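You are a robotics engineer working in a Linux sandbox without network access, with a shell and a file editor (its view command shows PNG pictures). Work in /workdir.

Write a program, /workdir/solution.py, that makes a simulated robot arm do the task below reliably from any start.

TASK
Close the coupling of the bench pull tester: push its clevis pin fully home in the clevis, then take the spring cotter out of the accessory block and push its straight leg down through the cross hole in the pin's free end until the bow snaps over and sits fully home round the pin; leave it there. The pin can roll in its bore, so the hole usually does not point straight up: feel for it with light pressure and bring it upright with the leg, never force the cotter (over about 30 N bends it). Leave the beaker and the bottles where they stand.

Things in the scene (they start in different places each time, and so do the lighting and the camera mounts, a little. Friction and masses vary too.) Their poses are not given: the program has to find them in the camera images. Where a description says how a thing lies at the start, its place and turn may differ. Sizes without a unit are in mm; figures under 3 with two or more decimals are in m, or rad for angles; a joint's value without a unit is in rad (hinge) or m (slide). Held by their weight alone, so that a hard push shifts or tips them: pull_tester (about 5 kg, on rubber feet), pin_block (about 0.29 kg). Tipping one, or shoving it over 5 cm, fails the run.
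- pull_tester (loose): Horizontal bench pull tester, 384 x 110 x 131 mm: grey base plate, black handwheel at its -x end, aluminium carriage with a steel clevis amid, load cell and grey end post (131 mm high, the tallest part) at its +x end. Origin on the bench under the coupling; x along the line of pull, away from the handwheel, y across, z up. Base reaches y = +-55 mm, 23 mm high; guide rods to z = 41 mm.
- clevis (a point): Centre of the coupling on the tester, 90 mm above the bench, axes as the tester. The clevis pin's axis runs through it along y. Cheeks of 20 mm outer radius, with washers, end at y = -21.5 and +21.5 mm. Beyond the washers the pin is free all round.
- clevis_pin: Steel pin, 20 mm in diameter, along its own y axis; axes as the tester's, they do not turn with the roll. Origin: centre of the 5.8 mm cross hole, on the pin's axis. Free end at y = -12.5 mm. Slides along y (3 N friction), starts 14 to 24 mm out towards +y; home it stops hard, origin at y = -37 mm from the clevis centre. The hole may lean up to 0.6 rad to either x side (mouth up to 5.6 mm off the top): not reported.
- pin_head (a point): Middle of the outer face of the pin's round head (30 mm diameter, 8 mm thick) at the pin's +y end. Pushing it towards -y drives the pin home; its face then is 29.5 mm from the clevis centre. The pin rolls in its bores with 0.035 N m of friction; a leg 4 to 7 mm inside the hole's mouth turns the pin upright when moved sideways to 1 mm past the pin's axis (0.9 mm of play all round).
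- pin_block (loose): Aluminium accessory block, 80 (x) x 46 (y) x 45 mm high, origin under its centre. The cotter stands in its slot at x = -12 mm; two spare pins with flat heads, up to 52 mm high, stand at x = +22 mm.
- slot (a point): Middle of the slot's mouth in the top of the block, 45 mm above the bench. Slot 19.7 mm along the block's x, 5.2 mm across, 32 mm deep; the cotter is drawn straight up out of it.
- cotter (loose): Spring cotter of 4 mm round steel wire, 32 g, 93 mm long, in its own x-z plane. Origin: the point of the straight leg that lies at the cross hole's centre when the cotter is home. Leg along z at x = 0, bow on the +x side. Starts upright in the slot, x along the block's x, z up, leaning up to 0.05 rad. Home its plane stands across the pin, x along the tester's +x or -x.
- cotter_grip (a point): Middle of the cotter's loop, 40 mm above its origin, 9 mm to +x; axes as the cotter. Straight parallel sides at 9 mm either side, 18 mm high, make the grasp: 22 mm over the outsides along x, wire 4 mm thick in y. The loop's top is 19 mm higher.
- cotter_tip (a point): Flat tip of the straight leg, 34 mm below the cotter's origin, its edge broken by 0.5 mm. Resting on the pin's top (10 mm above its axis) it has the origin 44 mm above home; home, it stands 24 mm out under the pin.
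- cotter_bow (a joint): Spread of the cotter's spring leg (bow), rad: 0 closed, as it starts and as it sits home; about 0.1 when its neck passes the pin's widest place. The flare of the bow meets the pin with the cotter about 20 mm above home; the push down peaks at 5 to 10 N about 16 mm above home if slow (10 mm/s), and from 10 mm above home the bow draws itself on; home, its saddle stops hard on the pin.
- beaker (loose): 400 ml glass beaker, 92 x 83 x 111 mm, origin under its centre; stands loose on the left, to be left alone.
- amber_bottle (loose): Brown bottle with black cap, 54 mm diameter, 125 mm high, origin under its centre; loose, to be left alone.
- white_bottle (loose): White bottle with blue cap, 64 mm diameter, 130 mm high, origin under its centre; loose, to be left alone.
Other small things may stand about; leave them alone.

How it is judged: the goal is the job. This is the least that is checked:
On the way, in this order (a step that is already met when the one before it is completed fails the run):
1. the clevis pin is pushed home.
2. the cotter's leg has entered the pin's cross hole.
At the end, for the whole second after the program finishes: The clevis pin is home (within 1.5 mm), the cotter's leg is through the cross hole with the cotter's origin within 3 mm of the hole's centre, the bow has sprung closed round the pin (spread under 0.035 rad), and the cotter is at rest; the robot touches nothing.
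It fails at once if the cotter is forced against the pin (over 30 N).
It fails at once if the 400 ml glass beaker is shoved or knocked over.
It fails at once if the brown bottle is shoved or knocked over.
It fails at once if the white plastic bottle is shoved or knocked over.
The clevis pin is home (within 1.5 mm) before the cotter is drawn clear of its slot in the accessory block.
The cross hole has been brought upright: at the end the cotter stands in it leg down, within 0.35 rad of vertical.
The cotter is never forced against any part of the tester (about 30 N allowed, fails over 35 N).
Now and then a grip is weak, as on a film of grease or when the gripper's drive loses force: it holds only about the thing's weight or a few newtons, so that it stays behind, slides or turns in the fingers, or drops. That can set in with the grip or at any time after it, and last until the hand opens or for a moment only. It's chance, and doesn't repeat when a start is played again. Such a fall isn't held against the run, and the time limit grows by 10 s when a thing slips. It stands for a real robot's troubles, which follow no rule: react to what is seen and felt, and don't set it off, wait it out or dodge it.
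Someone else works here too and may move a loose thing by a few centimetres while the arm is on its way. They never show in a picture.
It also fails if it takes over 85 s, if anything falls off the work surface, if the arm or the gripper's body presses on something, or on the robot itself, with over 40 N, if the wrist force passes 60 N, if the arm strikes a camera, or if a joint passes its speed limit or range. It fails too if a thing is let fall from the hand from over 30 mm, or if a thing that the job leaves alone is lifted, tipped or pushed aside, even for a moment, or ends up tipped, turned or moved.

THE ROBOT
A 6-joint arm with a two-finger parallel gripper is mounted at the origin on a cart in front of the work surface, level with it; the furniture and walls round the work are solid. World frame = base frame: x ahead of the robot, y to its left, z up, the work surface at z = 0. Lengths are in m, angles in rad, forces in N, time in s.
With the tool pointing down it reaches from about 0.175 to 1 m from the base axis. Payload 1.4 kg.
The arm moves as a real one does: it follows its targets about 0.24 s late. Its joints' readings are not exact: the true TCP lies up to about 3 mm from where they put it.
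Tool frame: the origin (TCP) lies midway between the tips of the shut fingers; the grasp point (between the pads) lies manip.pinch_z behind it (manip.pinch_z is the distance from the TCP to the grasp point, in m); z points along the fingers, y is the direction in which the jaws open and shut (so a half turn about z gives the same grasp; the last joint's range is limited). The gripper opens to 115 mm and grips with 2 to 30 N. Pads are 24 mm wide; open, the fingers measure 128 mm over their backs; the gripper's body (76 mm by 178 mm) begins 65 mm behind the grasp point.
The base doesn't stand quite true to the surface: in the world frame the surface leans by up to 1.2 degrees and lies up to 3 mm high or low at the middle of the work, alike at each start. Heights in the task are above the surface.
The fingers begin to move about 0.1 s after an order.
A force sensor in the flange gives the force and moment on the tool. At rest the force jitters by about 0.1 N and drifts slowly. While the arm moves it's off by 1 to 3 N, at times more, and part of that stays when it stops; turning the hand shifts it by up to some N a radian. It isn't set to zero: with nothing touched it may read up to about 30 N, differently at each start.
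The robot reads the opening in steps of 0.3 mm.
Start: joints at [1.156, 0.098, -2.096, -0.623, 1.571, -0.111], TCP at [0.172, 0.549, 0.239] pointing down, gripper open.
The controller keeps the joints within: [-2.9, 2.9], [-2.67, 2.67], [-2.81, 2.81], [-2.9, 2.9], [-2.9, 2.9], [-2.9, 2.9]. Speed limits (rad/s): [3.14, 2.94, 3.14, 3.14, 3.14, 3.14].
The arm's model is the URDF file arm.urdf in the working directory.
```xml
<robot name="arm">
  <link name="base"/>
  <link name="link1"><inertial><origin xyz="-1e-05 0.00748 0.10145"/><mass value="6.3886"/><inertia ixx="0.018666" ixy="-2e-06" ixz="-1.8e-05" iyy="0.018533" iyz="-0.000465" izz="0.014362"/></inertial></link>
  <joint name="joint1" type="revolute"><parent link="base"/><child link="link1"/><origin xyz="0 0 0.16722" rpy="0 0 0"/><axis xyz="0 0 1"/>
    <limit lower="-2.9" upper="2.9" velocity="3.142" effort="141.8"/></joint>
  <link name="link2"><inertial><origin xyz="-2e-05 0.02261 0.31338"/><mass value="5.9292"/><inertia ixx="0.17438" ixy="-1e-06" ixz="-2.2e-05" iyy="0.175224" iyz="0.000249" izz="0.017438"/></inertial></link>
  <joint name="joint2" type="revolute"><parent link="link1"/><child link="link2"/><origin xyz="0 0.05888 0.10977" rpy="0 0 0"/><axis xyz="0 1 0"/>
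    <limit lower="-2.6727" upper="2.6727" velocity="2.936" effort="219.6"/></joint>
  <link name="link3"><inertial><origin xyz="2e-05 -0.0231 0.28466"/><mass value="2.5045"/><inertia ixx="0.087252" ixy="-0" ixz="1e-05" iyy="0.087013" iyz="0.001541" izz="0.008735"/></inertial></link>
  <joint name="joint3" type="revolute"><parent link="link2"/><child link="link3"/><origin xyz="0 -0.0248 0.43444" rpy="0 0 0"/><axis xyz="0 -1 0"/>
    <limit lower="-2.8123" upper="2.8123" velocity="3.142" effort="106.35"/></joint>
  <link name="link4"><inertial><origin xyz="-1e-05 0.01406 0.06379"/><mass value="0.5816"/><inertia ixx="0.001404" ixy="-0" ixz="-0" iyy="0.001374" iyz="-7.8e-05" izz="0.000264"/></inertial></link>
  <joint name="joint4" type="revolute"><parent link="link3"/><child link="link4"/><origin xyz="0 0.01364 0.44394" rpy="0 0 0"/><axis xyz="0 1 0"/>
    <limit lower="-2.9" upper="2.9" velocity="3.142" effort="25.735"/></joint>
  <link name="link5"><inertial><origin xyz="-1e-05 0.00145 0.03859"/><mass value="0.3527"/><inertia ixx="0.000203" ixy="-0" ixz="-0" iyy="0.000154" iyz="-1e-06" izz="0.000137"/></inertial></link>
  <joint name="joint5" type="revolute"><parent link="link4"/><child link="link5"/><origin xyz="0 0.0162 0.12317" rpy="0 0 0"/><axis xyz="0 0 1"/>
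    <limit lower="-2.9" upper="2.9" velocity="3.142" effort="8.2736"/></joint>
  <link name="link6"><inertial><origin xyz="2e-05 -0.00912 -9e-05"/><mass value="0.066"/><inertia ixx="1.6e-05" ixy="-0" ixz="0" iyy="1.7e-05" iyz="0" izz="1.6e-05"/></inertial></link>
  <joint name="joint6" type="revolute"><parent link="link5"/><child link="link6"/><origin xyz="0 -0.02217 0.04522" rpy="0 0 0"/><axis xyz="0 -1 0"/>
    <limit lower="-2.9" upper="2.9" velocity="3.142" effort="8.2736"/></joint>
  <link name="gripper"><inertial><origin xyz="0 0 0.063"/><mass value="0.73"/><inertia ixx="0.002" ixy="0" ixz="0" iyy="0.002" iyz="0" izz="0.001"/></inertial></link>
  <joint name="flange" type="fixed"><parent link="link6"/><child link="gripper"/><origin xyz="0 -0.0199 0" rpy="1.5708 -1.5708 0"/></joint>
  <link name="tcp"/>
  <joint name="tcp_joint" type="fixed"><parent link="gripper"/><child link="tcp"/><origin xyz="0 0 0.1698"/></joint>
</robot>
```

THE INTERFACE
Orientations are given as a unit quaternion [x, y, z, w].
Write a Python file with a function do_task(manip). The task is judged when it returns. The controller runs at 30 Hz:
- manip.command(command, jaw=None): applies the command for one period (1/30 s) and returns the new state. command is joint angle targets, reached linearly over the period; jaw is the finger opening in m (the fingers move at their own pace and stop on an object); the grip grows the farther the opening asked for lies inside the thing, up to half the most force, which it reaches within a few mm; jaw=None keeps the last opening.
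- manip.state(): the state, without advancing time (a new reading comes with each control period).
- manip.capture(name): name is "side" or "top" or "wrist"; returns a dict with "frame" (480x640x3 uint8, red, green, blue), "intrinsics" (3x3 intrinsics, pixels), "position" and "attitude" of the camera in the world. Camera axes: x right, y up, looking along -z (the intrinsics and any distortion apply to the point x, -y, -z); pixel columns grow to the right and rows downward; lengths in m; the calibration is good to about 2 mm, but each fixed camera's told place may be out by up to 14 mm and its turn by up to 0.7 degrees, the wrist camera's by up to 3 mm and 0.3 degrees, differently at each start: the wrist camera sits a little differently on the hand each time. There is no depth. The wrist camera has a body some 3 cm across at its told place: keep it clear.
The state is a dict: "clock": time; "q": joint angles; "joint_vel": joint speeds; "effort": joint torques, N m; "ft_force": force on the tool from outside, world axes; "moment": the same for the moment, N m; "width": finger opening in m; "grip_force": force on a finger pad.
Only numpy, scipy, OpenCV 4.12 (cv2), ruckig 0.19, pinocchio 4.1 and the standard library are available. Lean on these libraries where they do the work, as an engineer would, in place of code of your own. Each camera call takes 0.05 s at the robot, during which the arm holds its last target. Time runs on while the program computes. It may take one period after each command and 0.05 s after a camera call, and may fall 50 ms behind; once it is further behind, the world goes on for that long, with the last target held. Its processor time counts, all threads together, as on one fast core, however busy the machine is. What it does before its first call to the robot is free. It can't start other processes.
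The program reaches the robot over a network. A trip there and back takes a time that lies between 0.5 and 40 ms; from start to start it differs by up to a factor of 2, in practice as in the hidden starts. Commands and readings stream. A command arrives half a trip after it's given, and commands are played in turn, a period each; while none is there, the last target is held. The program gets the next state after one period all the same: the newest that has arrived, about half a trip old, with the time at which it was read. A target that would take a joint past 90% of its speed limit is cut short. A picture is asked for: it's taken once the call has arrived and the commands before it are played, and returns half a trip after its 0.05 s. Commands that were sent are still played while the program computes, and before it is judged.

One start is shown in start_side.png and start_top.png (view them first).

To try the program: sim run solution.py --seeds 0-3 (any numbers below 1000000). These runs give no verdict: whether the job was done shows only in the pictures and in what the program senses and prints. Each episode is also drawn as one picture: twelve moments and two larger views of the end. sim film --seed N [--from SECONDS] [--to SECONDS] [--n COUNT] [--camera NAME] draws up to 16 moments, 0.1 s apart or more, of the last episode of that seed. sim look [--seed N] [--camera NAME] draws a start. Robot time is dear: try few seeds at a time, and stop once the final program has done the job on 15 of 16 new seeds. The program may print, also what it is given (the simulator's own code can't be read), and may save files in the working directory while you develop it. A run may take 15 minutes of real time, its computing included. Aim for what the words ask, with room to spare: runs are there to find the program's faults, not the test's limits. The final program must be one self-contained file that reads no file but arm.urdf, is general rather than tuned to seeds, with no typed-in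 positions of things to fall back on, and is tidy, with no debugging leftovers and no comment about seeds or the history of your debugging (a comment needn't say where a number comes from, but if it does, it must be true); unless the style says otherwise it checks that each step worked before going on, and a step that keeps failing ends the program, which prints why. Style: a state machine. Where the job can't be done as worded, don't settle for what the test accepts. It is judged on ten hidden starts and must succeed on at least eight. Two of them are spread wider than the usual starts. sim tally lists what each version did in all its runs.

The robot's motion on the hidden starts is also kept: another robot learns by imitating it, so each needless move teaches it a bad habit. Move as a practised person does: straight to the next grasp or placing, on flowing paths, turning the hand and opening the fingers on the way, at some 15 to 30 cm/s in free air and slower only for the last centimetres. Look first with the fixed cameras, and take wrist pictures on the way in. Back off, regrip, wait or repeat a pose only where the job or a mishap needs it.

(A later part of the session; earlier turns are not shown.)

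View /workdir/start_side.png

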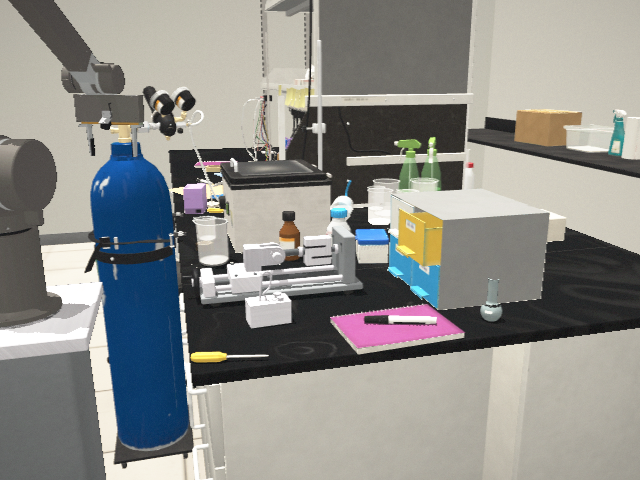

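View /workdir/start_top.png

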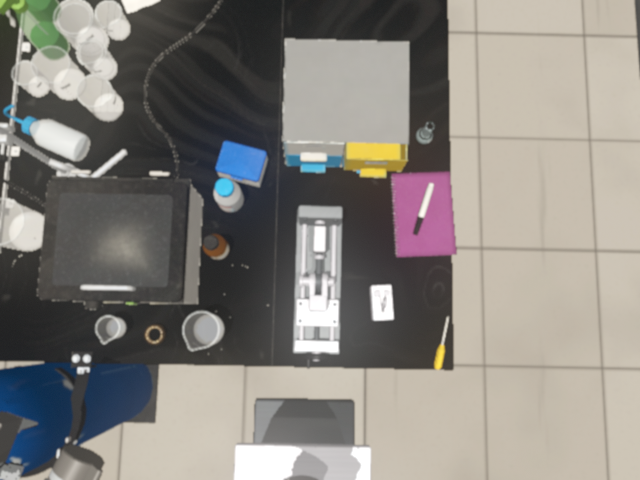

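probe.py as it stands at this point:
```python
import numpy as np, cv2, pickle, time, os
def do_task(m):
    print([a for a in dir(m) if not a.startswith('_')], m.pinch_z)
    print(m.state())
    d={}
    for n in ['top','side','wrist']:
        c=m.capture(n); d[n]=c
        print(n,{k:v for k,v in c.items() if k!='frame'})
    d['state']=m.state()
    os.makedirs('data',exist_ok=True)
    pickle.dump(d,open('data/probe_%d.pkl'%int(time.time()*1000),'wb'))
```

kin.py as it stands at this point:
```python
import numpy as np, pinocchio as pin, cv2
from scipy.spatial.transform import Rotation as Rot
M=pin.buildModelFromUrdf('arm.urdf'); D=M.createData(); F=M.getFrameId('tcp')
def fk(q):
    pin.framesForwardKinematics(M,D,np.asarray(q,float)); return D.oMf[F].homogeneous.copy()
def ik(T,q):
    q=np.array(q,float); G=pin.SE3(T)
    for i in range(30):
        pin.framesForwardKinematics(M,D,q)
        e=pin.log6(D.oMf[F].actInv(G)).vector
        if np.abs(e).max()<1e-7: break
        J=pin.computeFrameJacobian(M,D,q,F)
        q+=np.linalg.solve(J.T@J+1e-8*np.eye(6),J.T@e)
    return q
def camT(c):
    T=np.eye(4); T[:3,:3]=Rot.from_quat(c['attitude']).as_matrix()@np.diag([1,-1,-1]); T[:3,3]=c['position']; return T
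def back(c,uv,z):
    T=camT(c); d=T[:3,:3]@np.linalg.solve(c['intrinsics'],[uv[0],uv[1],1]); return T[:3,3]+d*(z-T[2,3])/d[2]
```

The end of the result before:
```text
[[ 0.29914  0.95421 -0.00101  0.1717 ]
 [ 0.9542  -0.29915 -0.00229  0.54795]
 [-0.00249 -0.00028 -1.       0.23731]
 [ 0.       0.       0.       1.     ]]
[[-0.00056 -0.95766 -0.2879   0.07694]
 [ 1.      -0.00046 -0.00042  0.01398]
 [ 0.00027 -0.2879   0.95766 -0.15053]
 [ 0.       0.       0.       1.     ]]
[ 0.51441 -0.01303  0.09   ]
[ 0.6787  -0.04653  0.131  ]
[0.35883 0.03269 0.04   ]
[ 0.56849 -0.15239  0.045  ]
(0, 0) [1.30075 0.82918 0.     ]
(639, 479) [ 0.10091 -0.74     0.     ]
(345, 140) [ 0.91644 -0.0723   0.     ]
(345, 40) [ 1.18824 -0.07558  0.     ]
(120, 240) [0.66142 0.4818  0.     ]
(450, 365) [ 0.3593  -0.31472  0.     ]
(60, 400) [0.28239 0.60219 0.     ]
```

```bash
cd /workdir; cat > probe.py <<'E'
import numpy as np, cv2, pickle, time, os
E
cat kin.py >> probe.py; cat >> probe.py <<'E'
def pose(p,yaw,tilt=0):
    T=np.eye(4); T[:3,:3]=Rot.from_euler('z',yaw).as_matrix()@np.diag([1,-1,-1])@Rot.from_euler('y',tilt).as_matrix(); T[:3,3]=p; return T
def do_task(m):
    q=m.state()['q'].copy(); out=[]; log=[]
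    def go(T,dur,jaw=None,shots=()):
        nonlocal q
        q1=ik(T,ik(T,q)); n=int(dur*30)
        for i in range(1,n+13):
            s=min(1,i/n); s=s**3*(10-15*s+6*s*s); qq=q+(q1-q)*s
            st=m.command(qq,jaw); log.append((qq,st))
            if i in shots: snap()
        q=q1; print(q.round(2))
    def snap(n='wrist'):
        a=m.state(); c=m.capture(n); c['state']=m.state(); c['before']=a; c['name']=n; out.append(c)
    snap('top'); snap('side'); snap()
    o=np.array([.514,-.013,0]); yaw=-0.24; ex=np.array([np.cos(yaw),np.sin(yaw),0]); ey=np.array([-ex[1],ex[0],0]); ez=np.array([0,0,1.])
    go(pose([.42,.3,.26],0.3),1.6)
    go(pose(o+.07*ey+.22*ez,yaw+np.pi/2),1.6,shots=(20,30,40)); snap()
    go(pose(o+.07*ey+.15*ez,yaw+np.pi/2),1); snap()
    go(pose(o-.04*ey+.17*ez,yaw+np.pi/2),1); snap()
    go(pose(o-.03*ex+.2*ez,yaw),1.5); snap()
    go(pose(o+.07*ey+.22*ez,yaw-np.pi/2),1.5); snap()
    go(pose(o+.05*ey+.15*ez,yaw-np.pi/2),1); snap()
    go(pose(o-.04*ey+.17*ez,yaw-np.pi/2),1); snap()
    go(pose(o-.1*ey+.17*ez,yaw-np.pi/2),1,0.0); snap()
    go(pose(o-.04*ey+.17*ez-.1*ex,yaw-np.pi/2),1); snap()
    go(pose(o-.04*ey+.17*ez+.1*ex,yaw-np.pi/2),1,0.05); snap()
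    b=np.array([.562,-.157,0])
    go(pose(b+.2*ez,.55-np.pi/2),1); snap()
    go(pose(b+.135*ez,.55-np.pi/2),1); snap()
    go(pose(b+.135*ez+[0,-.06,0],.55-np.pi/2),1); snap()
    go(pose(b+.15*ez,-np.pi/2-.4),1); snap()
    go(pose(b+.15*ez,.3),1.5); snap()
    pickle.dump((out,log),open('data/survey0.pkl','wb'))
E
sim run probe.py --seeds 0; python -c "
import pickle,cv2,numpy as np
o,l=pickle.load(open('data/survey0.pkl','rb'))
ims=[c['frame'][...,::-1].copy() for c in o[3:]]
for i,a in enumerate(ims): cv2.putText(a,str(i+3),(5,25),0,.8,(0,0,255),2)
print(len(ims))
for k in range(2): cv2.imwrite('v%d.png'%k,np.vstack([np.hstack(ims[9*k+3*r:9*k+3*r+3]) for r in range(3)]))
"
```

View /workdir/v0.png

View /workdir/v1.png

```text
seed 0: ran (28.13 s, 0.06 s of it while the program computed)
  peaks (forces smoothed over 0.04 s; joint_speed as a share of its limit): {'wrist_N': 0.76, 'joint_speed': 0.84}
  printed:
    [ 0.5  -0.07 -2.21 -0.57  1.57  0.2 ]
    [-0.02  0.04 -2.21 -0.68  1.57 -1.35]
    [-0.02  0.18 -2.27 -0.88  1.57 -1.35]
    [-0.23  0.08 -2.32 -0.83  1.57 -1.56]
    [-0.14 -0.04 -2.35 -0.74  1.57  0.1 ]
    [-0.02  0.04 -2.21 -0.68  1.57  1.79]
    [-0.05  0.17 -2.29 -0.88  1.57  1.76]
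    [-0.23  0.08 -2.32 -0.83  1.57  1.58]
    [-0.35  0.07 -2.33 -0.83  1.57  1.46]
    [-0.23 -0.16 -2.55 -0.82  1.57  1.58]
    [-0.23  0.28 -2.07 -0.78  1.57  1.58]
    [-0.38  0.18 -2.11 -0.72  1.57  0.64]
    [-0.38  0.31 -2.15 -0.89  1.57  0.64]
    [-0.47  0.34 -2.1  -0.87  1.57  0.55]
    [-0.38  0.28 -2.14 -0.85  1.57  1.59]
    [-0.38  0.28 -2.14 -0.85  1.57 -0.68]
seed 0 drawn, picture: /workdir/pics/film_3_0.png
1 run
18
```

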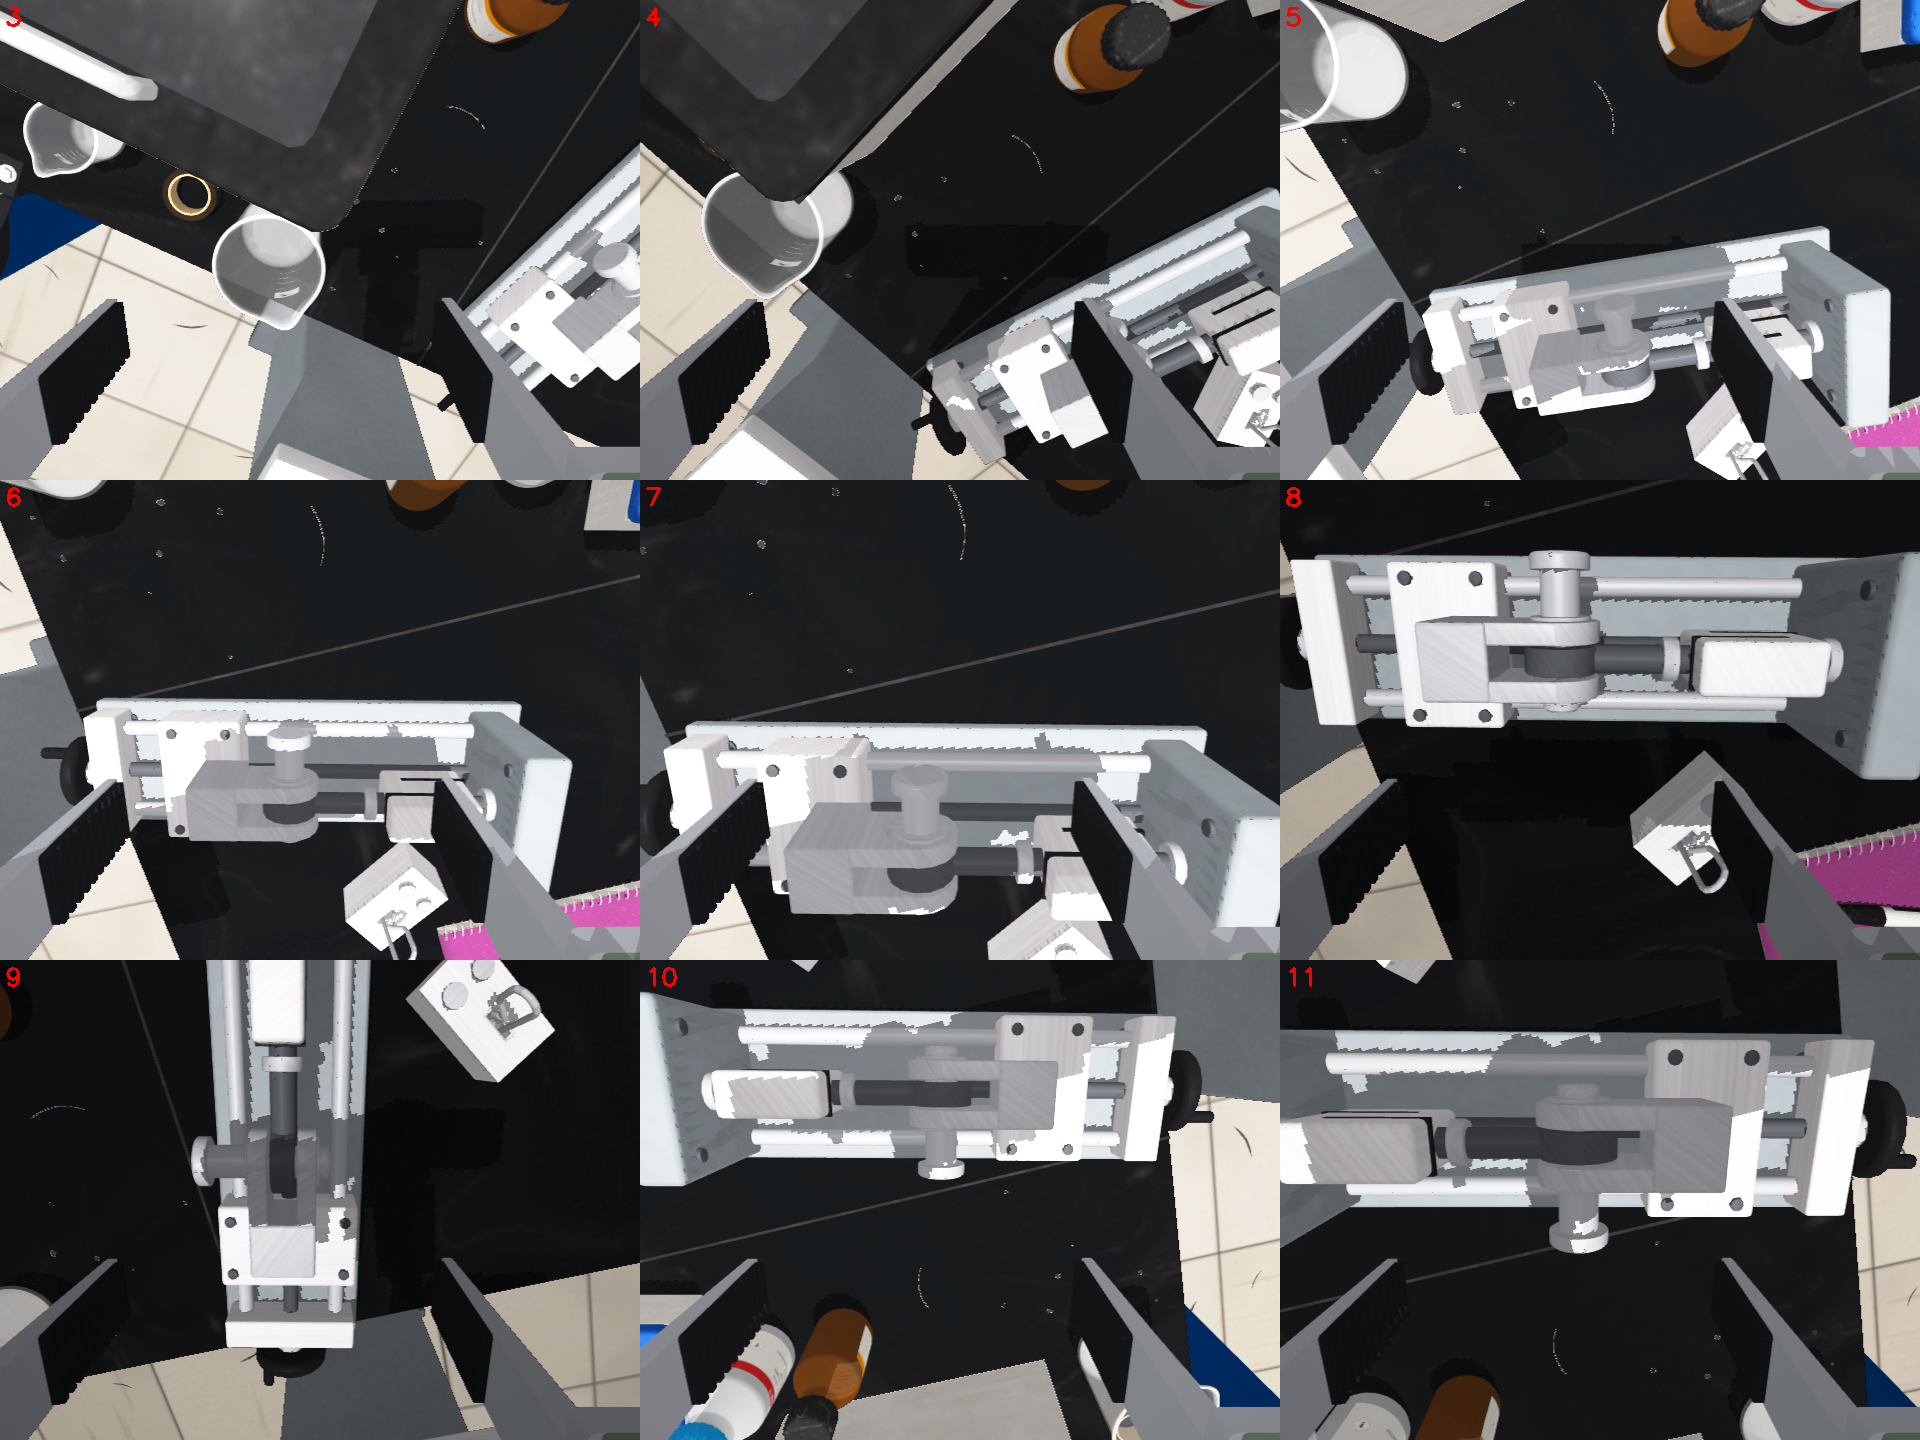

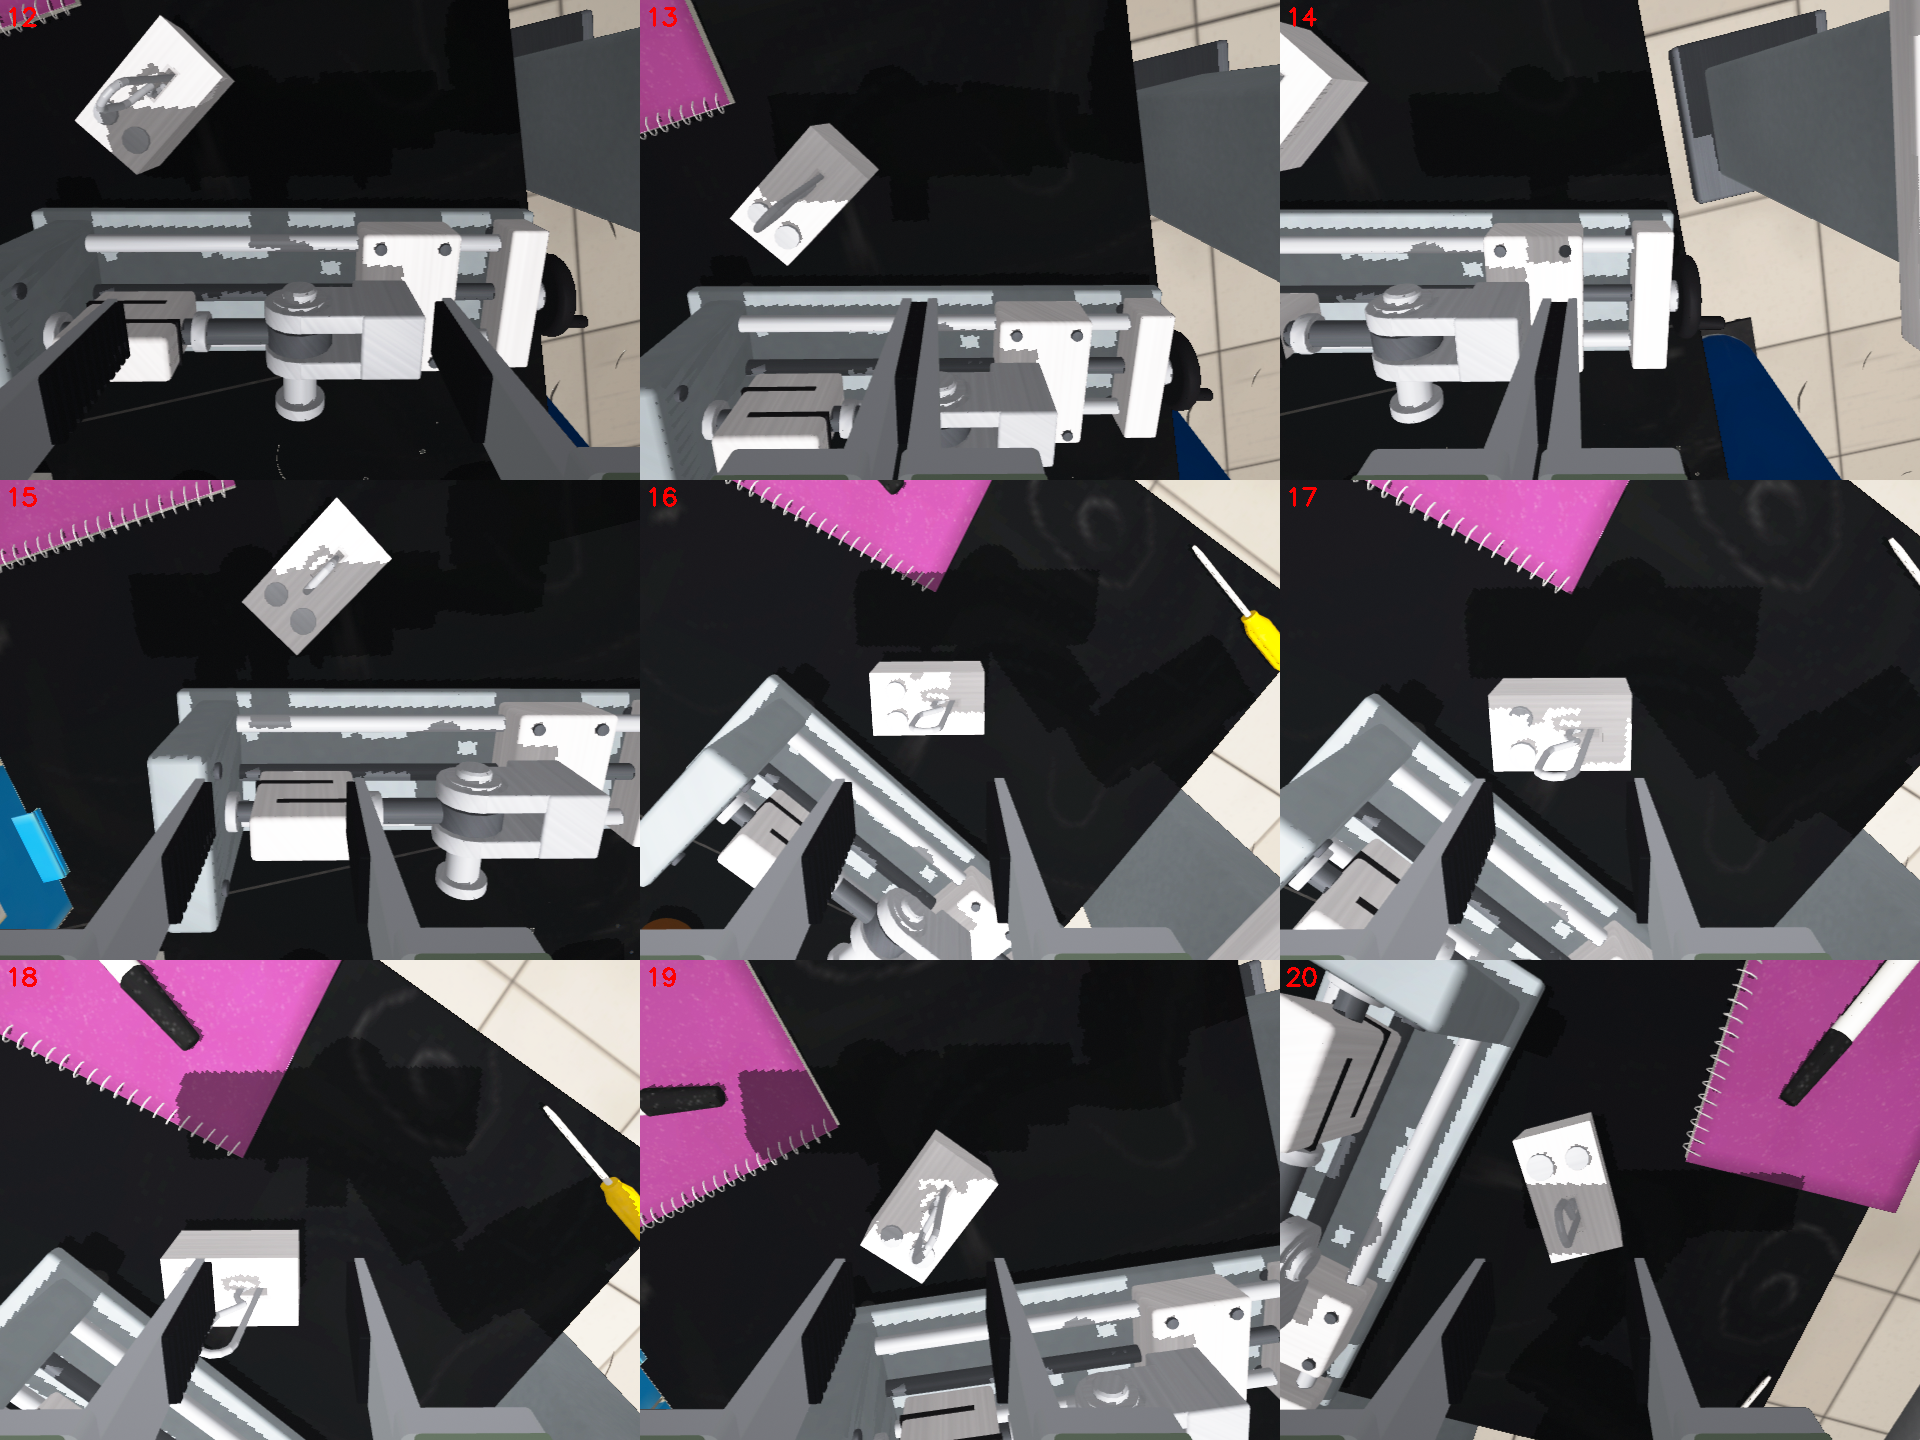

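```bash
cd /workdir; cat > tri.py <<'E'
from kin import *
import pickle
np.set_printoptions(precision=2,suppress=True,linewidth=150)
o,l=pickle.load(open('data/survey0.pkl','rb'))
def tri(obs):
    A=np.zeros((3,3));b=np.zeros(3)
    for i,u,v in obs:
        T=camT(o[i]); d=T[:3,:3]@np.linalg.solve(o[i]['intrinsics'],[u,v,1]); d/=np.linalg.norm(d)
        P=np.eye(3)-np.outer(d,d); A+=P;b+=P@T[:3,3]
    p=np.linalg.solve(A,b)
    return p,[proj(o[i],p)-[u,v] for i,u,v in obs]
def proj(c,p):
    T=camT(c); x=c['intrinsics']@(T[:3,:3].T@(p-T[:3,3])); return x[:2]/x[2]
def cen(i,u,v):
    g=o[i]['frame'].mean(2); w=g[v-8:v+9,u-8:u+9]; m=(w<w[6:11,6:11].mean()+30).astype(np.uint8)
    n,lab,st,c=cv2.connectedComponentsWithStats(m); k=lab[8,8]; return i,u-8+c[k,0],v-8+c[k,1]
if __name__=='__main__':
  S={'++':[(6,224,254),(7,200,291),(8,195,98),(9,230,262),(10,372,190),(11,387,244)],
   '-+':[(6,171,254),(7,132,290),(8,124,98),(9,233,314),(10,428,189),(11,456,244),(13,427,435)],
   '+-':[(8,205,235),(9,345,263),(10,377,68),(11,395,97),(12,380,249),(13,376,335),(14,220,251),(15,539,249)],
   '--':[(6,180,349),(8,140,235),(9,343,314),(10,438,69),(11,472,98),(12,445,249),(13,437,335),(14,285,251),(15,602,249)]}
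  for k,v in S.items():
    p,r=tri([cen(*x) for x in v]); print(k,p*1000,np.array(r).ravel())
  for i in (8,11,12,7): cv2.imwrite('z%d.png'%i,cv2.resize(o[i]['frame'][...,::-1],None,fx=3,fy=3,interpolation=cv2.INTER_CUBIC))
  for i in (3,4,5,6): print(np.linalg.inv(fk(o[i]['state']['q']))@camT(o[i])*1000, o[i]['before']['clock'],o[i]['state']['clock'],o[i].keys())
E
python tri.py
```

View /workdir/z8.png

View /workdir/z12.png

```text
++ [473.62  43.27  70.65] [-0.08  0.25 -0.3   1.66 -1.67 -4.78 -1.69 -1.69  0.57 -2.79 -0.09 -1.27]
-+ [435.09  52.78  67.89] [ 0.42 -0.34 -0.23  0.42 -1.68 -4.26 -0.57 -2.16  0.55 -3.28  0.73 -2.68  0.76  2.32]
+- [453.89 -32.78  66.83] [-0.91 -4.75 -1.5  -2.9   0.17 -3.36 -0.37 -3.63  0.54 -0.08  0.75  1.29 -1.23 -0.11  3.19 -0.47]
-- [415.73 -23.32  66.91] [ 0.89 -1.64 -1.07 -3.97 -0.83 -2.22  0.19 -3.7   0.24 -3.91  0.71 -0.07  0.85  1.58 -1.74  0.03  4.1  -0.28]
[[ -40.54 -956.89 -287.6    75.17]
 [ 999.18  -38.74  -11.95    6.66]
 [   0.3  -287.85  957.67 -152.1 ]
 [   0.      0.      0.   1000.  ]] 2.8917 2.9667 dict_keys(['frame', 'intrinsics', 'position', 'attitude', 'state', 'before', 'name'])
[[ -62.79 -955.83 -287.13   83.05]
 [ 998.03  -60.08  -18.27    3.51]
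 [   0.21 -287.71  957.72 -153.1 ]
 [   0.      0.      0.   1000.  ]] 3.3 3.3833 dict_keys(['frame', 'intrinsics', 'position', 'attitude', 'state', 'before', 'name'])
[[ -35.26 -957.1  -287.61   84.13]
 [ 999.38  -33.74  -10.23   10.97]
 [   0.09 -287.79  957.69 -152.04]
 [   0.      0.      0.   1000.  ]] 3.7167 3.7917 dict_keys(['frame', 'intrinsics', 'position', 'attitude', 'state', 'before', 'name'])
[[  -1.13 -957.66 -287.89   77.03]
 [1000.     -1.01   -0.56   13.97]
 [   0.25 -287.89  957.66 -150.59]
 [   0.      0.      0.   1000.  ]] 4.4583 4.5417 dict_keys(['frame', 'intrinsics', 'position', 'attitude', 'state', 'before', 'name'])
```

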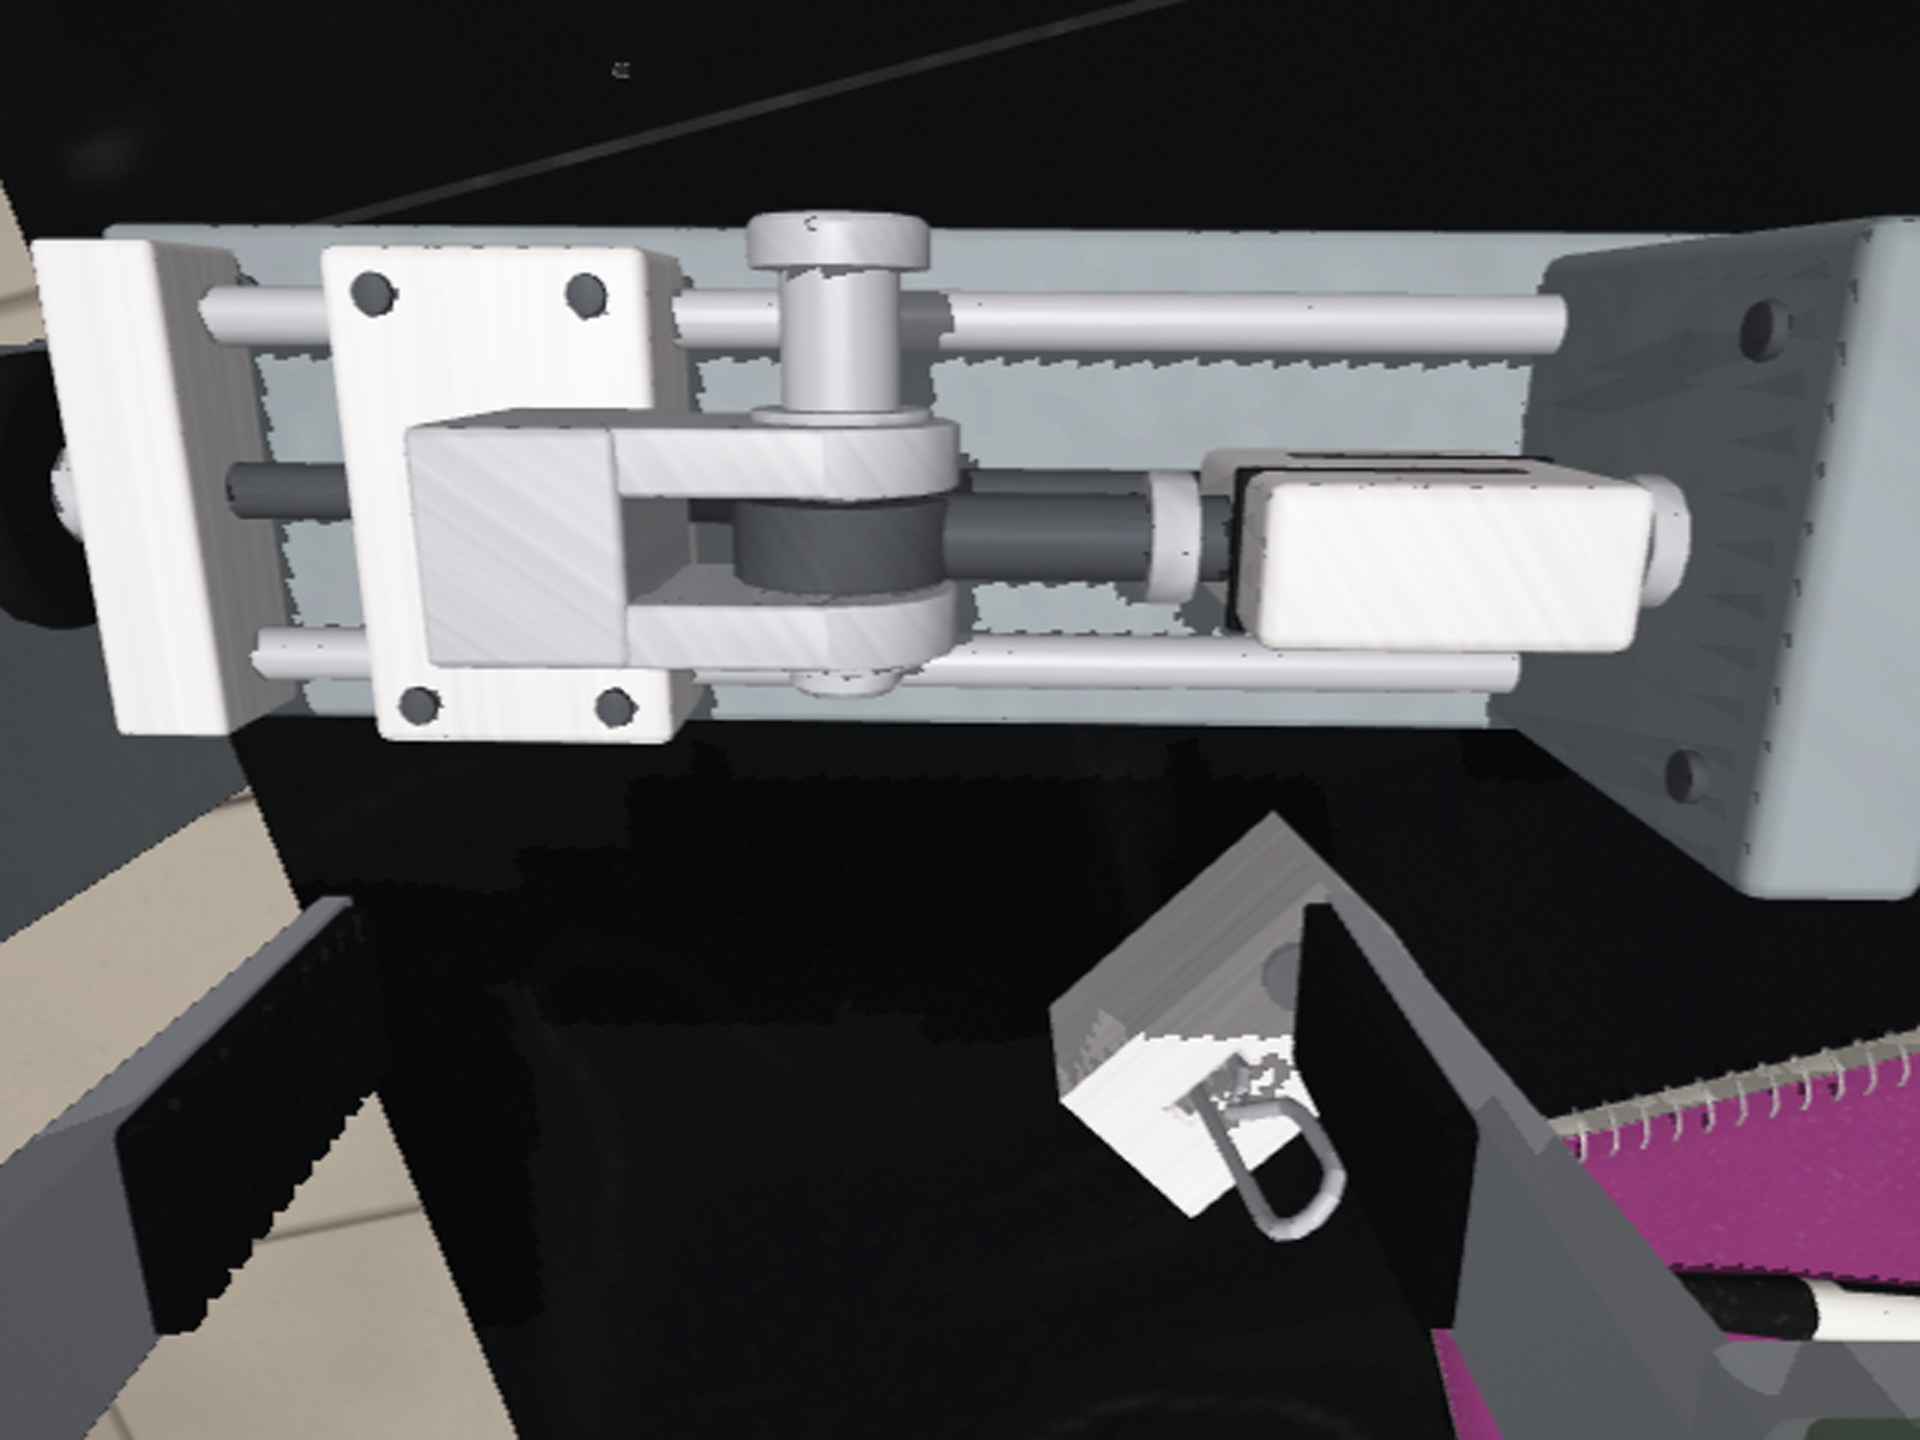

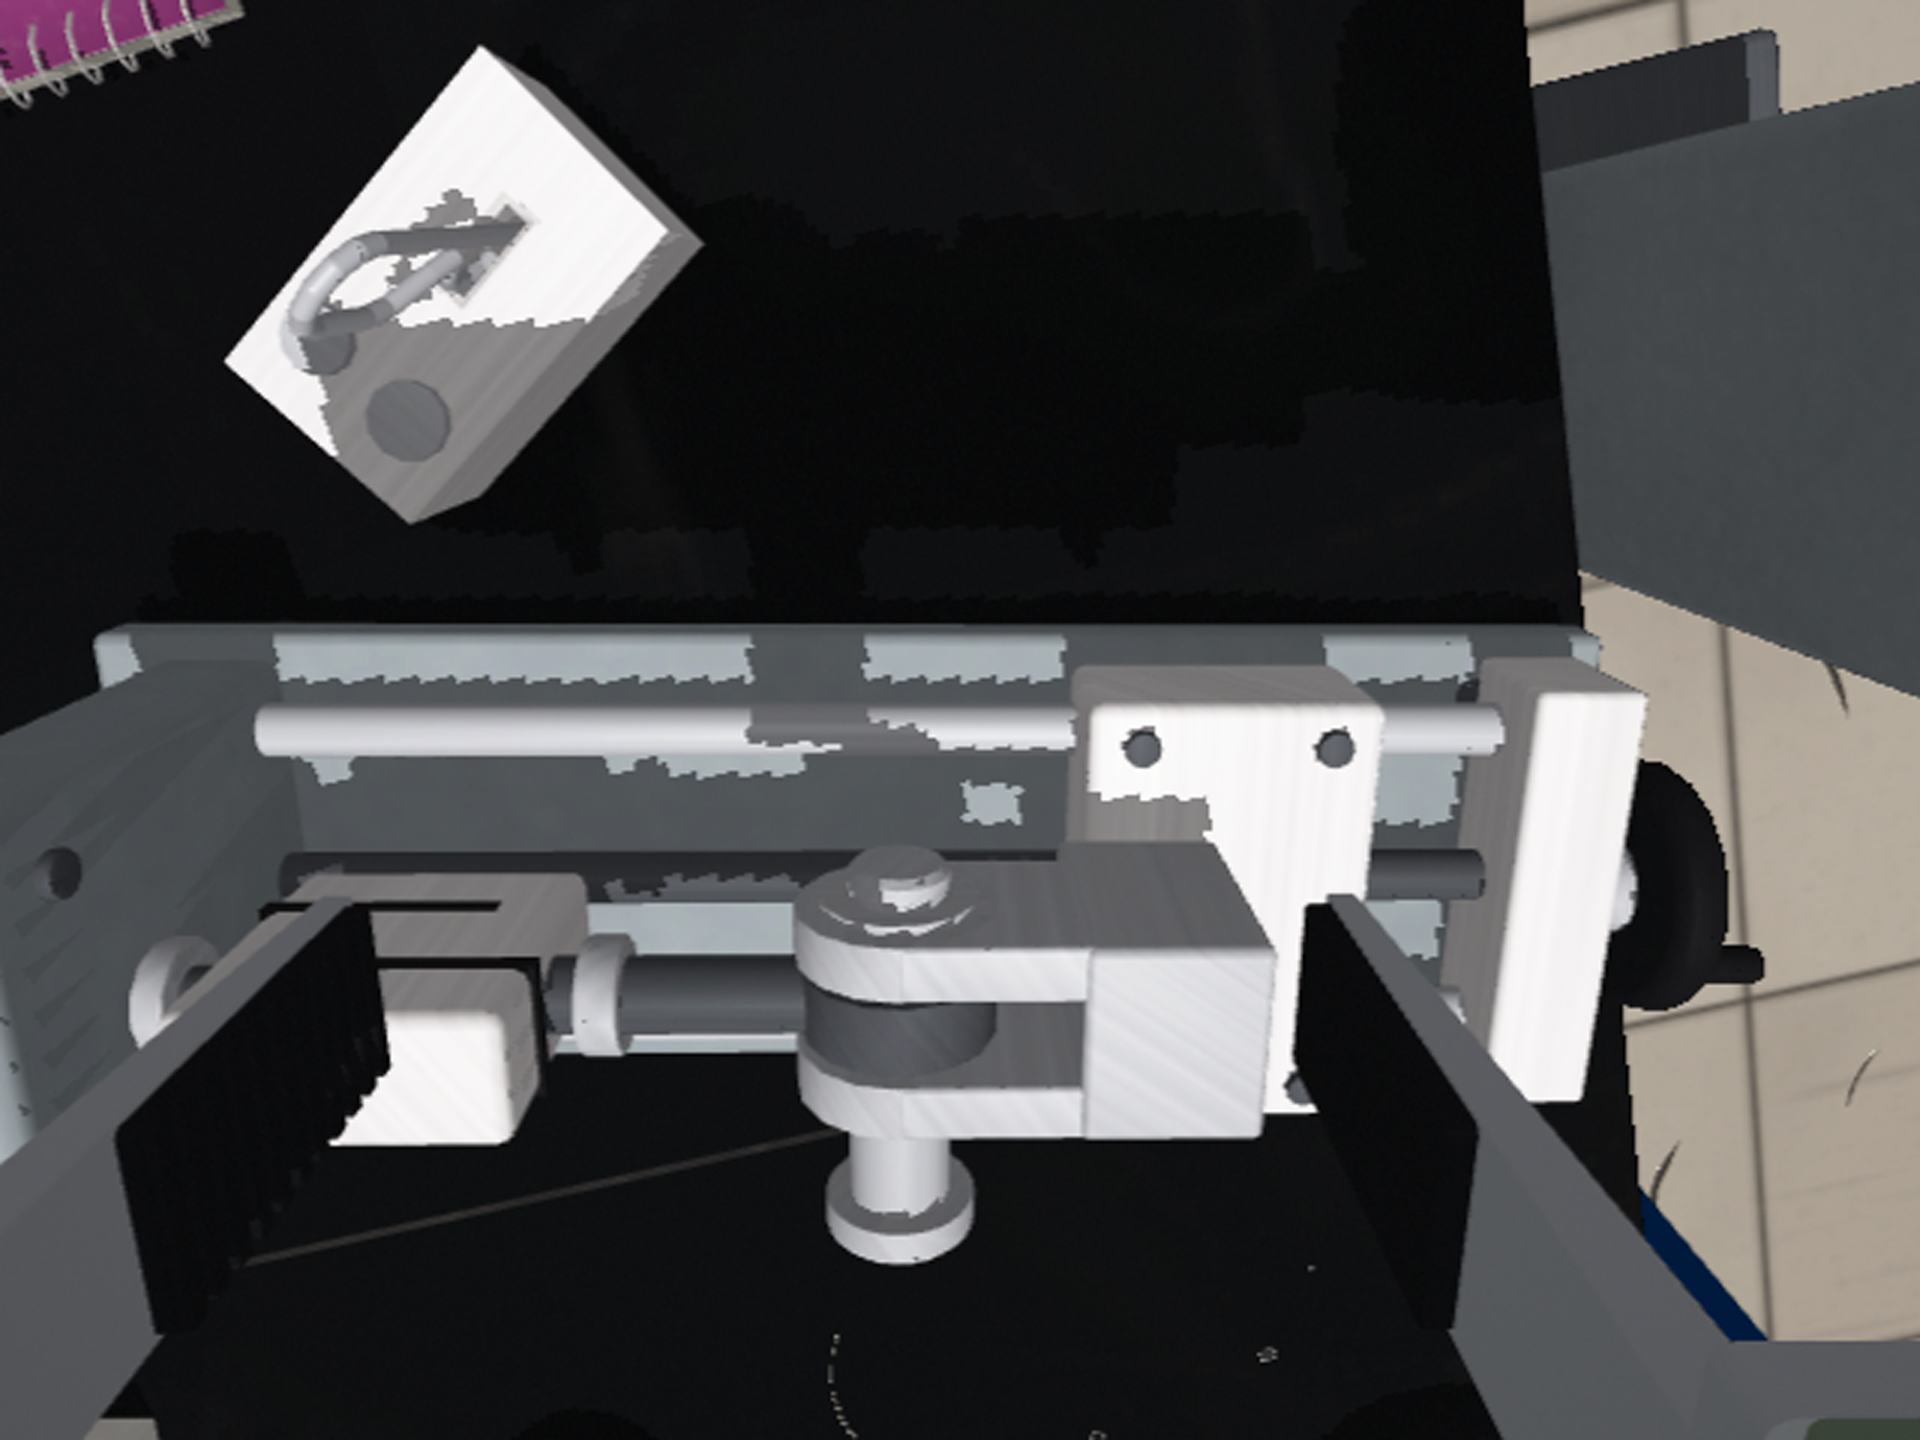

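```bash
cd /workdir; cat > tri2.py <<'E'
from tri import *
yaw=-0.243
R=Rot.from_euler('z',yaw).as_matrix()
P={'clevis -x +y top':[(8,408,428),(12,1260,1137)],'clevis -x -y top':[(8,430,665),(12,1275,950)],
'fork root in+':[(8,619,495),(12,1086,1088)],'fork root in-':[(8,626,605),(12,1088,1002)],
'tan +y in':[(8,827,497),(12,903,1089)],'tan -y in':[(8,829,607),(12,903,1002)],
'car ++':[(8,645,247)],'car +-':[(8,670,743),(12,1090,705)],'car --':[(8,382,741),(12,1385,706)],
'end +-':[(8,228,735),(12,1538,693)],'end --':[(8,118,734),(12,1647,695)],'end -+':[(8,32,240),(12,1583,1102)],'end ++':[(8,150,240),(12,1490,1100)],
'cell -+':[(8,1270,485),(12,510,1145)],'cell --':[(8,1258,648),(12,505,1012)],'rod end -':[(8,1517,667),(12,262,730)],'rod beg -':[(8,258,652),(12,1500,728)],
'pin end':[(8,847,680),(12,900,866)],'post screw':[(8,1688,775),(12,60,872)],'screw+-':[(8,615,707),(12,1142,748)],'screw--':[(8,419,705),(12,1335,748)]}
r={}
for k,v in P.items():
    if len(v)>1: r[k]=tri([(i,(u-1)/3,(w-1)/3) for i,u,w in v])[0]
O=(r['tan +y in']+r['tan -y in'])/2-[0,0,.11];print(O*1000)
for k in r: print(k,R.T@(r[k]-O)*1000)
for n,u,v,z in [('base-+',105,228,.023),('post in -',1745,895,.131),('post out -',1915,895,.131),('cell +-',1635,650,.12),('cell ++',1652,488,.12),('nut',1150,540,.1),('nut',1198,540,.1),('rod',1050,494,.09),('rod',1050,580,.09),('screw',290,463,.035),('screw',290,518,.035),('g',1200,294,.035),('g',1200,350,.035)]:
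    print(n,R.T@(back(o[8],((u-1)/3,(v-1)/3),z+O[2])-O)*1000)
for n,u,v,z in [('base+-',95,636,.023),('base--',1600,640,.023)]:
    print(n,R.T@(back(o[12],((u-1)/3,(v-1)/3),z+O[2])-O)*1000)
E
python tri2.py
```

```text
[509.67  -7.94   8.97]
clevis -x +y top [-63.42  18.6  108.98]
clevis -x -y top [-63.57 -18.34 109.53]
fork root in+ [-32.05   8.66 109.2 ]
fork root in- [-31.9   -8.46 109.62]
tan +y in [  0.05   8.55 109.96]
tan -y in [ -0.05  -8.55 110.04]
car +- [-36.66 -47.19  60.38]
car -- [-95.31 -47.12  59.85]
end +- [-129.16  -47.98   53.54]
end -- [-151.43  -47.7    53.96]
end -+ [-152.05   48.3    52.34]
end ++ [-131.14   48.49   51.11]
cell -+ [ 65.1   11.93 121.92]
cell -- [ 64.77 -12.26 120.57]
rod end - [139.89 -35.59  41.64]
rod beg - [-130.3   -34.86   35.35]
pin end [  1.01 -25.56  90.88]
post screw [136.35 -34.23 114.8 ]
screw+- [-46.86 -38.99  62.62]
screw-- [-85.72 -38.89  62.06]
base-+ [-155.4    52.23   23.  ]
post in - [138.76 -47.7  131.  ]
post out - [164.2  -47.61 131.  ]
cell +- [122.4  -12.71 120.  ]
cell ++ [121.14  11.42 120.  ]
nut [ 51.88   0.44 100.  ]
nut [ 59.65   0.47 100.  ]
rod [36.27  6.54 90.  ]
rod [36.65 -8.07 90.  ]
screw [-117.96    5.61   35.  ]
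screw [-119.58   -5.84   35.  ]
g [69.59 39.71 35.  ]
g [70.22 28.88 35.  ]
base+- [184.24 -51.86  23.  ]
base-- [-155.62  -51.97   23.  ]
```

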